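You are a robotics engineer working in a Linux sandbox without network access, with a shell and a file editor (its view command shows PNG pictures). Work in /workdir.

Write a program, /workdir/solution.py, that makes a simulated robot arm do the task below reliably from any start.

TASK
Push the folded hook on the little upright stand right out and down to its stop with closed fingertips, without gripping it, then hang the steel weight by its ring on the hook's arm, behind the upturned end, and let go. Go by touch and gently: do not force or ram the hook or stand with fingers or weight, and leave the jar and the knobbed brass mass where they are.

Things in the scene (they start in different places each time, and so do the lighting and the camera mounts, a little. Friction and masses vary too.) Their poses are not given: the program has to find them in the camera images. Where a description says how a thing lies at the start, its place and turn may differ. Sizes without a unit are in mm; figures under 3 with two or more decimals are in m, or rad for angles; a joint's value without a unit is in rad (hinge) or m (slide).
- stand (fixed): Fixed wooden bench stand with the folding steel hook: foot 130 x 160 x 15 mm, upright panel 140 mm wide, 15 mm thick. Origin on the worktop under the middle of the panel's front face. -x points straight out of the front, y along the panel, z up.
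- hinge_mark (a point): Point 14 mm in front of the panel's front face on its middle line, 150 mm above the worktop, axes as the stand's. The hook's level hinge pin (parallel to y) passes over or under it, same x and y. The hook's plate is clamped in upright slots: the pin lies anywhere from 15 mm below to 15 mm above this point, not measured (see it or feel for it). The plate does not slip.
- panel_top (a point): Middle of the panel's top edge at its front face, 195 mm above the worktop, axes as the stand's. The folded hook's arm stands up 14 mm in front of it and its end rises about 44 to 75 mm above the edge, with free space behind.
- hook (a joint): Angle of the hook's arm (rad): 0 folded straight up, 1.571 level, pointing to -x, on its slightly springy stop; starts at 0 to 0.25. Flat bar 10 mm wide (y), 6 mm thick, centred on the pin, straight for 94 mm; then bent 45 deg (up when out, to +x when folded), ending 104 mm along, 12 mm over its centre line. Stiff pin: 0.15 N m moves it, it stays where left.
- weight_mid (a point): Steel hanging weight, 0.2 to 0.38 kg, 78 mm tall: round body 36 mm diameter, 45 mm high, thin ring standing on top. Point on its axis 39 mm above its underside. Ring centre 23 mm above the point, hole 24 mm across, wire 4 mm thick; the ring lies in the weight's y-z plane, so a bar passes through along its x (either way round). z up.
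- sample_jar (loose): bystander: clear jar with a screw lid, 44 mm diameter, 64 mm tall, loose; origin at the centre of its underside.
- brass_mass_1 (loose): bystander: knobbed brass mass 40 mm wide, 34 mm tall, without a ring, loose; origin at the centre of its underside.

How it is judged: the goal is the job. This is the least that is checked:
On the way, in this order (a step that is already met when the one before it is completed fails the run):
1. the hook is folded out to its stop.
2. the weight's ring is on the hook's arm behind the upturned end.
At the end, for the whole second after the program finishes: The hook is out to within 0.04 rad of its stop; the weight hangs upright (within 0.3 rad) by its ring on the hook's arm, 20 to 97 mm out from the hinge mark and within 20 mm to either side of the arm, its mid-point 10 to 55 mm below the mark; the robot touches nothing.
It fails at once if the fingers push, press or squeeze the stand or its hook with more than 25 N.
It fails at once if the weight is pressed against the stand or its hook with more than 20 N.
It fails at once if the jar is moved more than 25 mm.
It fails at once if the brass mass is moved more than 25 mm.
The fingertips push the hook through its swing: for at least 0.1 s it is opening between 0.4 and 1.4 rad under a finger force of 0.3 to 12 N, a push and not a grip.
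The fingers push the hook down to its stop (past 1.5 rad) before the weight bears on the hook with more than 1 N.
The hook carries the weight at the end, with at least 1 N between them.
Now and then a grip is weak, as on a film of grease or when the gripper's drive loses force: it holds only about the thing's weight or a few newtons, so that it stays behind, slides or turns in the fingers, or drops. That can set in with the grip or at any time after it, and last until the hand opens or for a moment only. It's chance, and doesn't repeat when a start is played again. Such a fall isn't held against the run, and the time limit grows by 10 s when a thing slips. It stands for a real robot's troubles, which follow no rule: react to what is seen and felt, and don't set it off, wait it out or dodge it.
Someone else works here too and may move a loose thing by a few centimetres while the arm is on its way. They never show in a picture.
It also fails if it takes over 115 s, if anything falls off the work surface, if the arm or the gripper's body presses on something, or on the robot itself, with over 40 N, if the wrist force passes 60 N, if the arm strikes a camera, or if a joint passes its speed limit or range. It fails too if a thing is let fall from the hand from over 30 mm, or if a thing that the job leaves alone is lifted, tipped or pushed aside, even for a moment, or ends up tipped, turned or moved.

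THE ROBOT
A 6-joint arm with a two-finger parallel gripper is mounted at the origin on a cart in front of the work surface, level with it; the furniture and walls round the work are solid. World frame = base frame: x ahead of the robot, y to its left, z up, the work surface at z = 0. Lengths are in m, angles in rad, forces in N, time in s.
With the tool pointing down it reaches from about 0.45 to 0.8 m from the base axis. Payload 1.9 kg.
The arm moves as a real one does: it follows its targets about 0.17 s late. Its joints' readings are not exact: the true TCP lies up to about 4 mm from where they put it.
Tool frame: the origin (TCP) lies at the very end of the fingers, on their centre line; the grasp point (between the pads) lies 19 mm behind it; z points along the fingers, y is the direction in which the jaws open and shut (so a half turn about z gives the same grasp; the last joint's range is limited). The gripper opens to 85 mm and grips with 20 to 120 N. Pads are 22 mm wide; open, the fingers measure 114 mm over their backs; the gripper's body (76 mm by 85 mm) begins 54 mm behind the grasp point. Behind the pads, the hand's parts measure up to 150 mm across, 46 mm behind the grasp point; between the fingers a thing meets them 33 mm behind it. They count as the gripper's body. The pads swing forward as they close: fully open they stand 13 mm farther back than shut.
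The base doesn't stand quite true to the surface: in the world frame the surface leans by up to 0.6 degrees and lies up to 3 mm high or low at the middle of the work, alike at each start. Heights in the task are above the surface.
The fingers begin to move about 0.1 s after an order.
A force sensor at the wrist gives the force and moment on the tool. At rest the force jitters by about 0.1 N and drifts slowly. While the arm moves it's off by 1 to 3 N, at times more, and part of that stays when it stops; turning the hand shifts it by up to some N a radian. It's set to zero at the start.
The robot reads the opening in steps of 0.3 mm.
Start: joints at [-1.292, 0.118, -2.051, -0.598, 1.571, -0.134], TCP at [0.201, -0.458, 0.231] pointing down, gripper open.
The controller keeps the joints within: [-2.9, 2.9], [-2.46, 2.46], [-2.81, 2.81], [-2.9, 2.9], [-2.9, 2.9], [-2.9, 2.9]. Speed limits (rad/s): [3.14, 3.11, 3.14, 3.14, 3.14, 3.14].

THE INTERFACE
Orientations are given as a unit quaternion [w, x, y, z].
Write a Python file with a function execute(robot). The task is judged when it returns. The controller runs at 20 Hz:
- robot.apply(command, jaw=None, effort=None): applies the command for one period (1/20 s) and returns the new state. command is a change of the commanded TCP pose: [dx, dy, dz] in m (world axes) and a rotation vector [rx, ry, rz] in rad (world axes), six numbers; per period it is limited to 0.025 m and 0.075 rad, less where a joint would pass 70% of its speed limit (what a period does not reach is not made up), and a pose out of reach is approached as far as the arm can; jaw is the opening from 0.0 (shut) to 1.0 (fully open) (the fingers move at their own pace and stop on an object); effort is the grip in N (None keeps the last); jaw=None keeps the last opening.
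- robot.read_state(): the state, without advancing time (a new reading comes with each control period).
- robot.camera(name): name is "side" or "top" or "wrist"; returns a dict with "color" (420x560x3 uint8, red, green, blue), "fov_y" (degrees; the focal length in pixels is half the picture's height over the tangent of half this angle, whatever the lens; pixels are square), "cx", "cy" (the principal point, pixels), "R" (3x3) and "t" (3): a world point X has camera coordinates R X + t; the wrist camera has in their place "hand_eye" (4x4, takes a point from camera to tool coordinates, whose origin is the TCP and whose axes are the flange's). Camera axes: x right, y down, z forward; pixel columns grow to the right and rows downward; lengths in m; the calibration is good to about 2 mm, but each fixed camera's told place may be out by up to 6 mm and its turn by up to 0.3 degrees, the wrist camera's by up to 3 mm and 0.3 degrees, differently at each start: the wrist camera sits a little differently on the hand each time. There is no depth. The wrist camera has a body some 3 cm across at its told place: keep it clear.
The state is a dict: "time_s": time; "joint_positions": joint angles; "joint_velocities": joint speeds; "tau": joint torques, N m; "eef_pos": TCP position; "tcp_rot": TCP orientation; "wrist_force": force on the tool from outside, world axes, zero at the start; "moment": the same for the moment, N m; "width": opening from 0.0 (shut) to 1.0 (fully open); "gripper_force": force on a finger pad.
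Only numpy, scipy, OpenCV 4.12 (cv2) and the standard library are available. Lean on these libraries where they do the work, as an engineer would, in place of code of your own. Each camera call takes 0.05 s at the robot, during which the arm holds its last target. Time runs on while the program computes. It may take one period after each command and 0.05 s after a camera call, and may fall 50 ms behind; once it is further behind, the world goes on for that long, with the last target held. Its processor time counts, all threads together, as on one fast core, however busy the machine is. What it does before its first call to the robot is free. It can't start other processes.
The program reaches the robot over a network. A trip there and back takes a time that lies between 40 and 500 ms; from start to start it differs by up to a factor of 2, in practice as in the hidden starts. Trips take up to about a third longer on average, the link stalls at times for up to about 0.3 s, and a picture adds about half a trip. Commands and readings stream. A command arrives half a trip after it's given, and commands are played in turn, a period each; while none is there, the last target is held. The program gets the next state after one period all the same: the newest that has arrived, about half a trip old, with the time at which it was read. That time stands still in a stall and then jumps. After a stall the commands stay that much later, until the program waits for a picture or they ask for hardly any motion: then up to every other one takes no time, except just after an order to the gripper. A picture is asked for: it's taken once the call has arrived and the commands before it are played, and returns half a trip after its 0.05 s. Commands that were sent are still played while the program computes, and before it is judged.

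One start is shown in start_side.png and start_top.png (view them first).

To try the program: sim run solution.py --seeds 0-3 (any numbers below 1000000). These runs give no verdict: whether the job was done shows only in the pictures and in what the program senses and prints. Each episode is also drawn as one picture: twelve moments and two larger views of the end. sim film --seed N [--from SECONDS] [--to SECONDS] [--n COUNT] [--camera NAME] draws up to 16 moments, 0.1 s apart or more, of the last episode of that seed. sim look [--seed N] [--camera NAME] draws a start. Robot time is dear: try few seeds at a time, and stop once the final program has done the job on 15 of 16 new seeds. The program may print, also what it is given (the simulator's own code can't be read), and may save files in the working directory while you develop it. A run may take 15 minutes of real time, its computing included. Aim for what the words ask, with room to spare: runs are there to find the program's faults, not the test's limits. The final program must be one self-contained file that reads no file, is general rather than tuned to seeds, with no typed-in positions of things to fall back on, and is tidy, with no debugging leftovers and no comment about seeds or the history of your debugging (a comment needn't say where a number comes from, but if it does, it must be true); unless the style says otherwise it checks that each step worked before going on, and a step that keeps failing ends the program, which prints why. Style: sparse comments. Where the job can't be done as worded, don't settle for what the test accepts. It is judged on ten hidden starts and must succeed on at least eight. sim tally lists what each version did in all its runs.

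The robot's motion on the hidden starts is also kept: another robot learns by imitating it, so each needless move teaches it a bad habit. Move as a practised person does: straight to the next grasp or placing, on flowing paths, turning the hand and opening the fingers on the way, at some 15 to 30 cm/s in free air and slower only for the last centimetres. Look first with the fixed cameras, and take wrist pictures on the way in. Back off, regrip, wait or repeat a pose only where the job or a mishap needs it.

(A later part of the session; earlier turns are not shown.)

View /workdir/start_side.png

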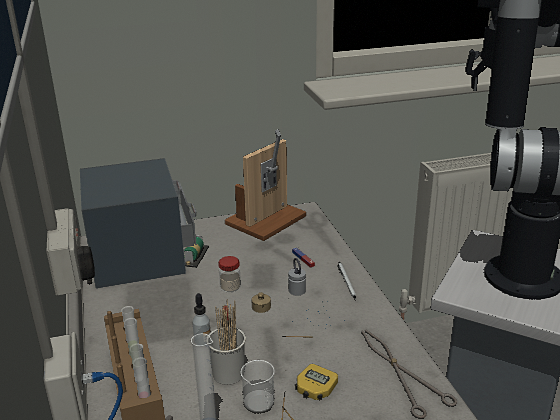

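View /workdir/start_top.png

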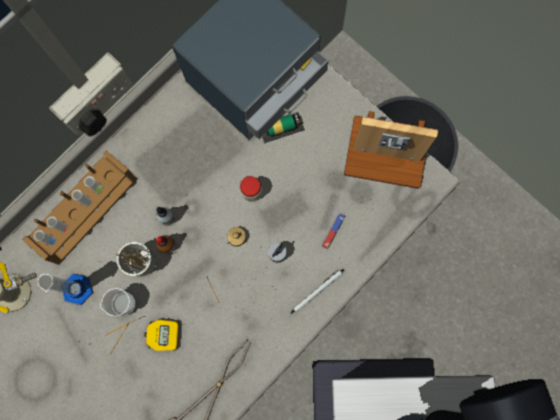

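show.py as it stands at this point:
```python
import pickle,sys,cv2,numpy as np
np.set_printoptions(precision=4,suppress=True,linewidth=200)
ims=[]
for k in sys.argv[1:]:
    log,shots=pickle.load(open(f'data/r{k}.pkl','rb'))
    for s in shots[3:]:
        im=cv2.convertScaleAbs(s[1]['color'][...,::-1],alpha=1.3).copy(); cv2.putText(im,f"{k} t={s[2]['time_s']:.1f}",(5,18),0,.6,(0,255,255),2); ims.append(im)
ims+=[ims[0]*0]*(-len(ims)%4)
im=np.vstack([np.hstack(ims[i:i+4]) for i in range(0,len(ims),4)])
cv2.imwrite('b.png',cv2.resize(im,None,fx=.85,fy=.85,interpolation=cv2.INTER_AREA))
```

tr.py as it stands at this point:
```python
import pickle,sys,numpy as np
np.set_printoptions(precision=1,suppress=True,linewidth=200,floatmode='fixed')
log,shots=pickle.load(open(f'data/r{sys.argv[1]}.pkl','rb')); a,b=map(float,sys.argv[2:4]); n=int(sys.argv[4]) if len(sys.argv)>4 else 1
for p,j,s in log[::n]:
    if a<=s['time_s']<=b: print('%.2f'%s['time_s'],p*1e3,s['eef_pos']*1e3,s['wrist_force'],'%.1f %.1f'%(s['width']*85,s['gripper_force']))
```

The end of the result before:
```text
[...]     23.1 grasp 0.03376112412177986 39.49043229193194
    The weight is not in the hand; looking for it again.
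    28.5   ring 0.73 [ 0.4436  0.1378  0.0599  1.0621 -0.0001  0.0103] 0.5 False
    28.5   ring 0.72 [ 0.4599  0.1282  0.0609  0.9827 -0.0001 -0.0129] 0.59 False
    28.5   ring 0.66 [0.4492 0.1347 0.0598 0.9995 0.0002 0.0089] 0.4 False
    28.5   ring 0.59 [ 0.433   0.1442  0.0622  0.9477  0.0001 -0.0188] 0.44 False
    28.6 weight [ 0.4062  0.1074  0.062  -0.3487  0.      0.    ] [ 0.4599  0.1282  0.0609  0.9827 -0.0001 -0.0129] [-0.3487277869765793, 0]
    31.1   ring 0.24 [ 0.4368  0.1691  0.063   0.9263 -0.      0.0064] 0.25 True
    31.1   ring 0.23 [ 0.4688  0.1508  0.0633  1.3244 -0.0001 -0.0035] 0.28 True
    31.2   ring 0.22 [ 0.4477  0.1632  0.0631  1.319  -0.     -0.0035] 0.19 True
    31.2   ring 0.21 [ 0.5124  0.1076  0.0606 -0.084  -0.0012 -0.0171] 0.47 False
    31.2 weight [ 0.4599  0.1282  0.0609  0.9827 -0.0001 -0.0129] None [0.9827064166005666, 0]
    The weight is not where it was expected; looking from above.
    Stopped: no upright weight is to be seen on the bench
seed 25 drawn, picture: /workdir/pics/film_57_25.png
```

```bash
cd /workdir; python3 show.py 25; sim film --seed 25 --from 24 --to 28.5 --n 16
```

View /workdir/b.png

```text
picture: /workdir/pics/part_0_25.png
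```

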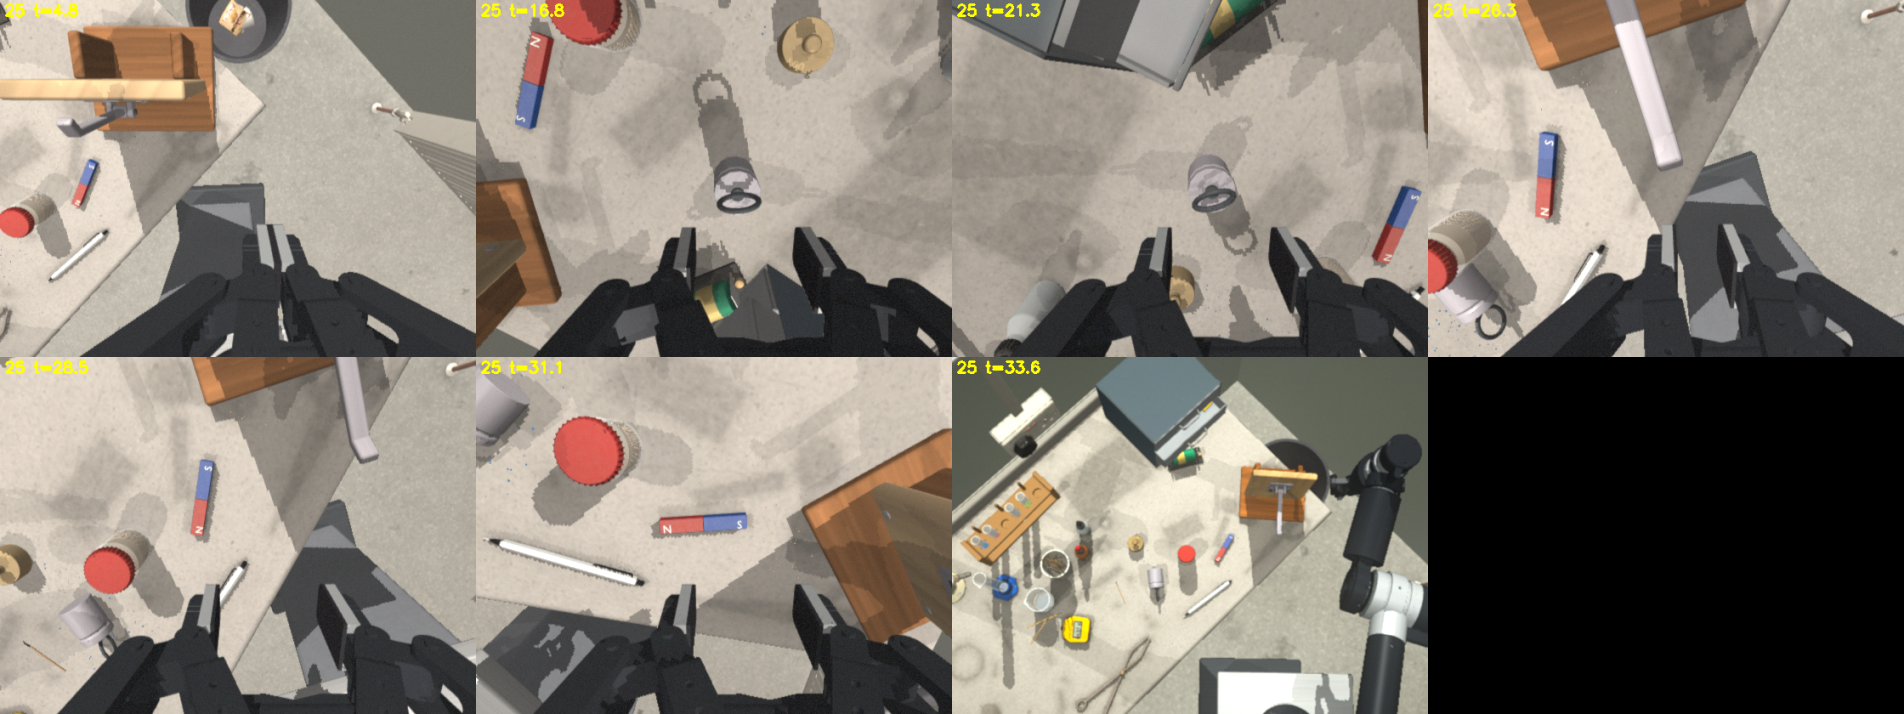

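View /workdir/pics/part_0_25.png

```bash
cd /workdir; sim film --seed 25 --from 26.5 --to 35.2 --n 8 --camera top; python3 tr.py 25 23.5 26.5 2
```

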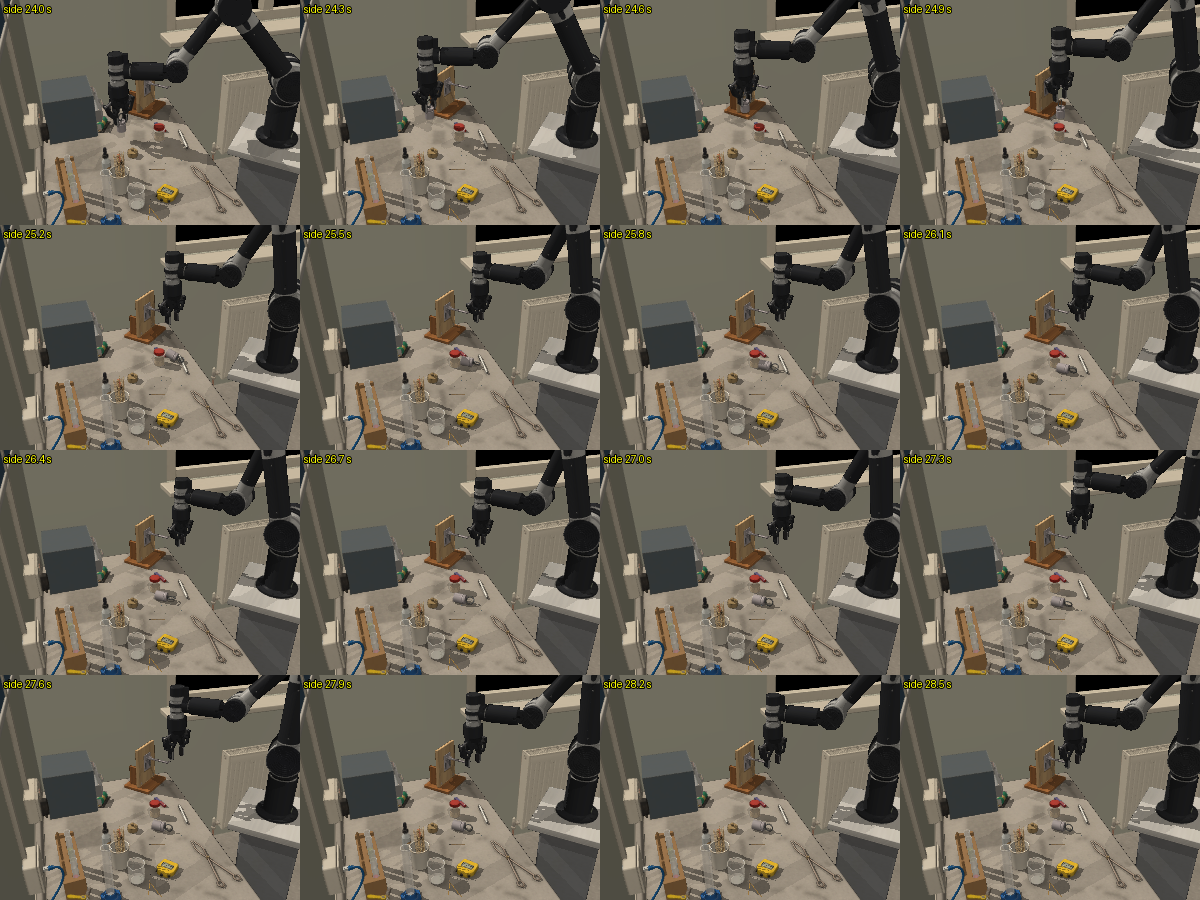

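```text
picture: /workdir/pics/part_1_25.png
23.53 [539.6 289.8  86.7] [546.9 296.3  30.4] [-1.0 -0.1  5.1] 33.8 39.0
23.65 [532.6 282.3 106.1] [546.6 296.2  30.4] [0.9 0.4 1.0] 33.5 38.7
23.77 [522.6 271.5 122.3] [543.9 295.1  34.7] [-0.1  0.4 -4.0] 33.5 39.2
23.86 [510.0 258.0 134.3] [543.6 295.0  47.5] [-0.4  1.3 -2.9] 33.5 39.2
23.97 [496.0 243.0 141.9] [541.3 294.0  67.7] [ 0.0  0.6 -2.4] 33.5 39.2
24.06 [481.2 227.1 145.9] [536.9 291.0  86.3] [-0.1  1.0 -3.4] 33.5 39.3
24.12 [466.3 211.1 147.1] [532.6 286.5  99.4] [ 0.4  0.9 -1.7] 33.5 39.3
24.23 [452.0 194.4 147.0] [523.8 276.9 116.7] [-0.7  0.3 -1.5] 33.5 39.3
24.33 [438.9 176.7 146.0] [511.3 263.2 131.0] [-0.5  0.2 -2.1] 33.5 39.3
24.42 [427.4 158.1 144.1] [499.8 251.0 138.2] [ 0.3  0.5 -1.6] 33.5 39.3
24.53 [417.7 138.6 141.0] [482.0 232.4 143.1] [-0.3  0.0 -2.4] 33.5 39.3
24.67 [410.0 118.4 136.8] [462.6 210.8 145.5] [-0.9  0.4 -3.3] 33.5 39.3
24.74 [404.7  97.7 131.5] [452.0 198.1 145.5] [ 0.0  0.9 -2.9] 33.5 39.3
24.85 [401.7  76.9 125.1] [438.1 179.0 144.7] [-0.5  0.4  0.2] 38.0 0.0
24.94 [401.1  58.7 118.7] [428.0 162.1 143.4] [-0.7  0.0  1.4] 38.2 0.0
25.05 [401.7  46.2 113.9] [417.5 141.1 140.3] [0.7 0.6 0.6] 38.2 0.0
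25.12 [402.3  39.4 111.1] [412.3 127.8 137.7] [ 0.2  0.7 -0.3] 38.2 0.0
25.22 [402.5  37.9 110.5] [406.2 107.4 132.8] [ 0.8 -0.6 -0.6] 35.9 0.0
25.36 [402.5  37.9 110.5] [402.1  79.9 126.6] [-0.8 -0.5  0.5] 22.2 0.0
25.45 [402.5  37.9 110.5] [401.2  65.7 121.9] [-0.5 -0.1  0.4] 21.9 0.0
25.55 [402.5  37.9 110.5] [401.2  52.9 117.0] [-0.3  0.5 -0.7] 21.9 0.0
25.65 [402.5  37.9 110.5] [401.8  44.3 113.5] [ 0.0 -0.6  0.2] 21.9 0.0
25.76 [402.5  37.9 110.5] [402.2  39.9 111.7] [-0.3  0.2 -0.1] 21.9 0.0
26.41 [402.5  37.9 113.5] [402.5  37.5 111.0] [-0.5  0.4  0.5] 21.9 0.0
26.50 [402.5  38.0 122.5] [402.6  37.5 111.0] [-0.5  0.2  0.3] 21.9 0.0
```

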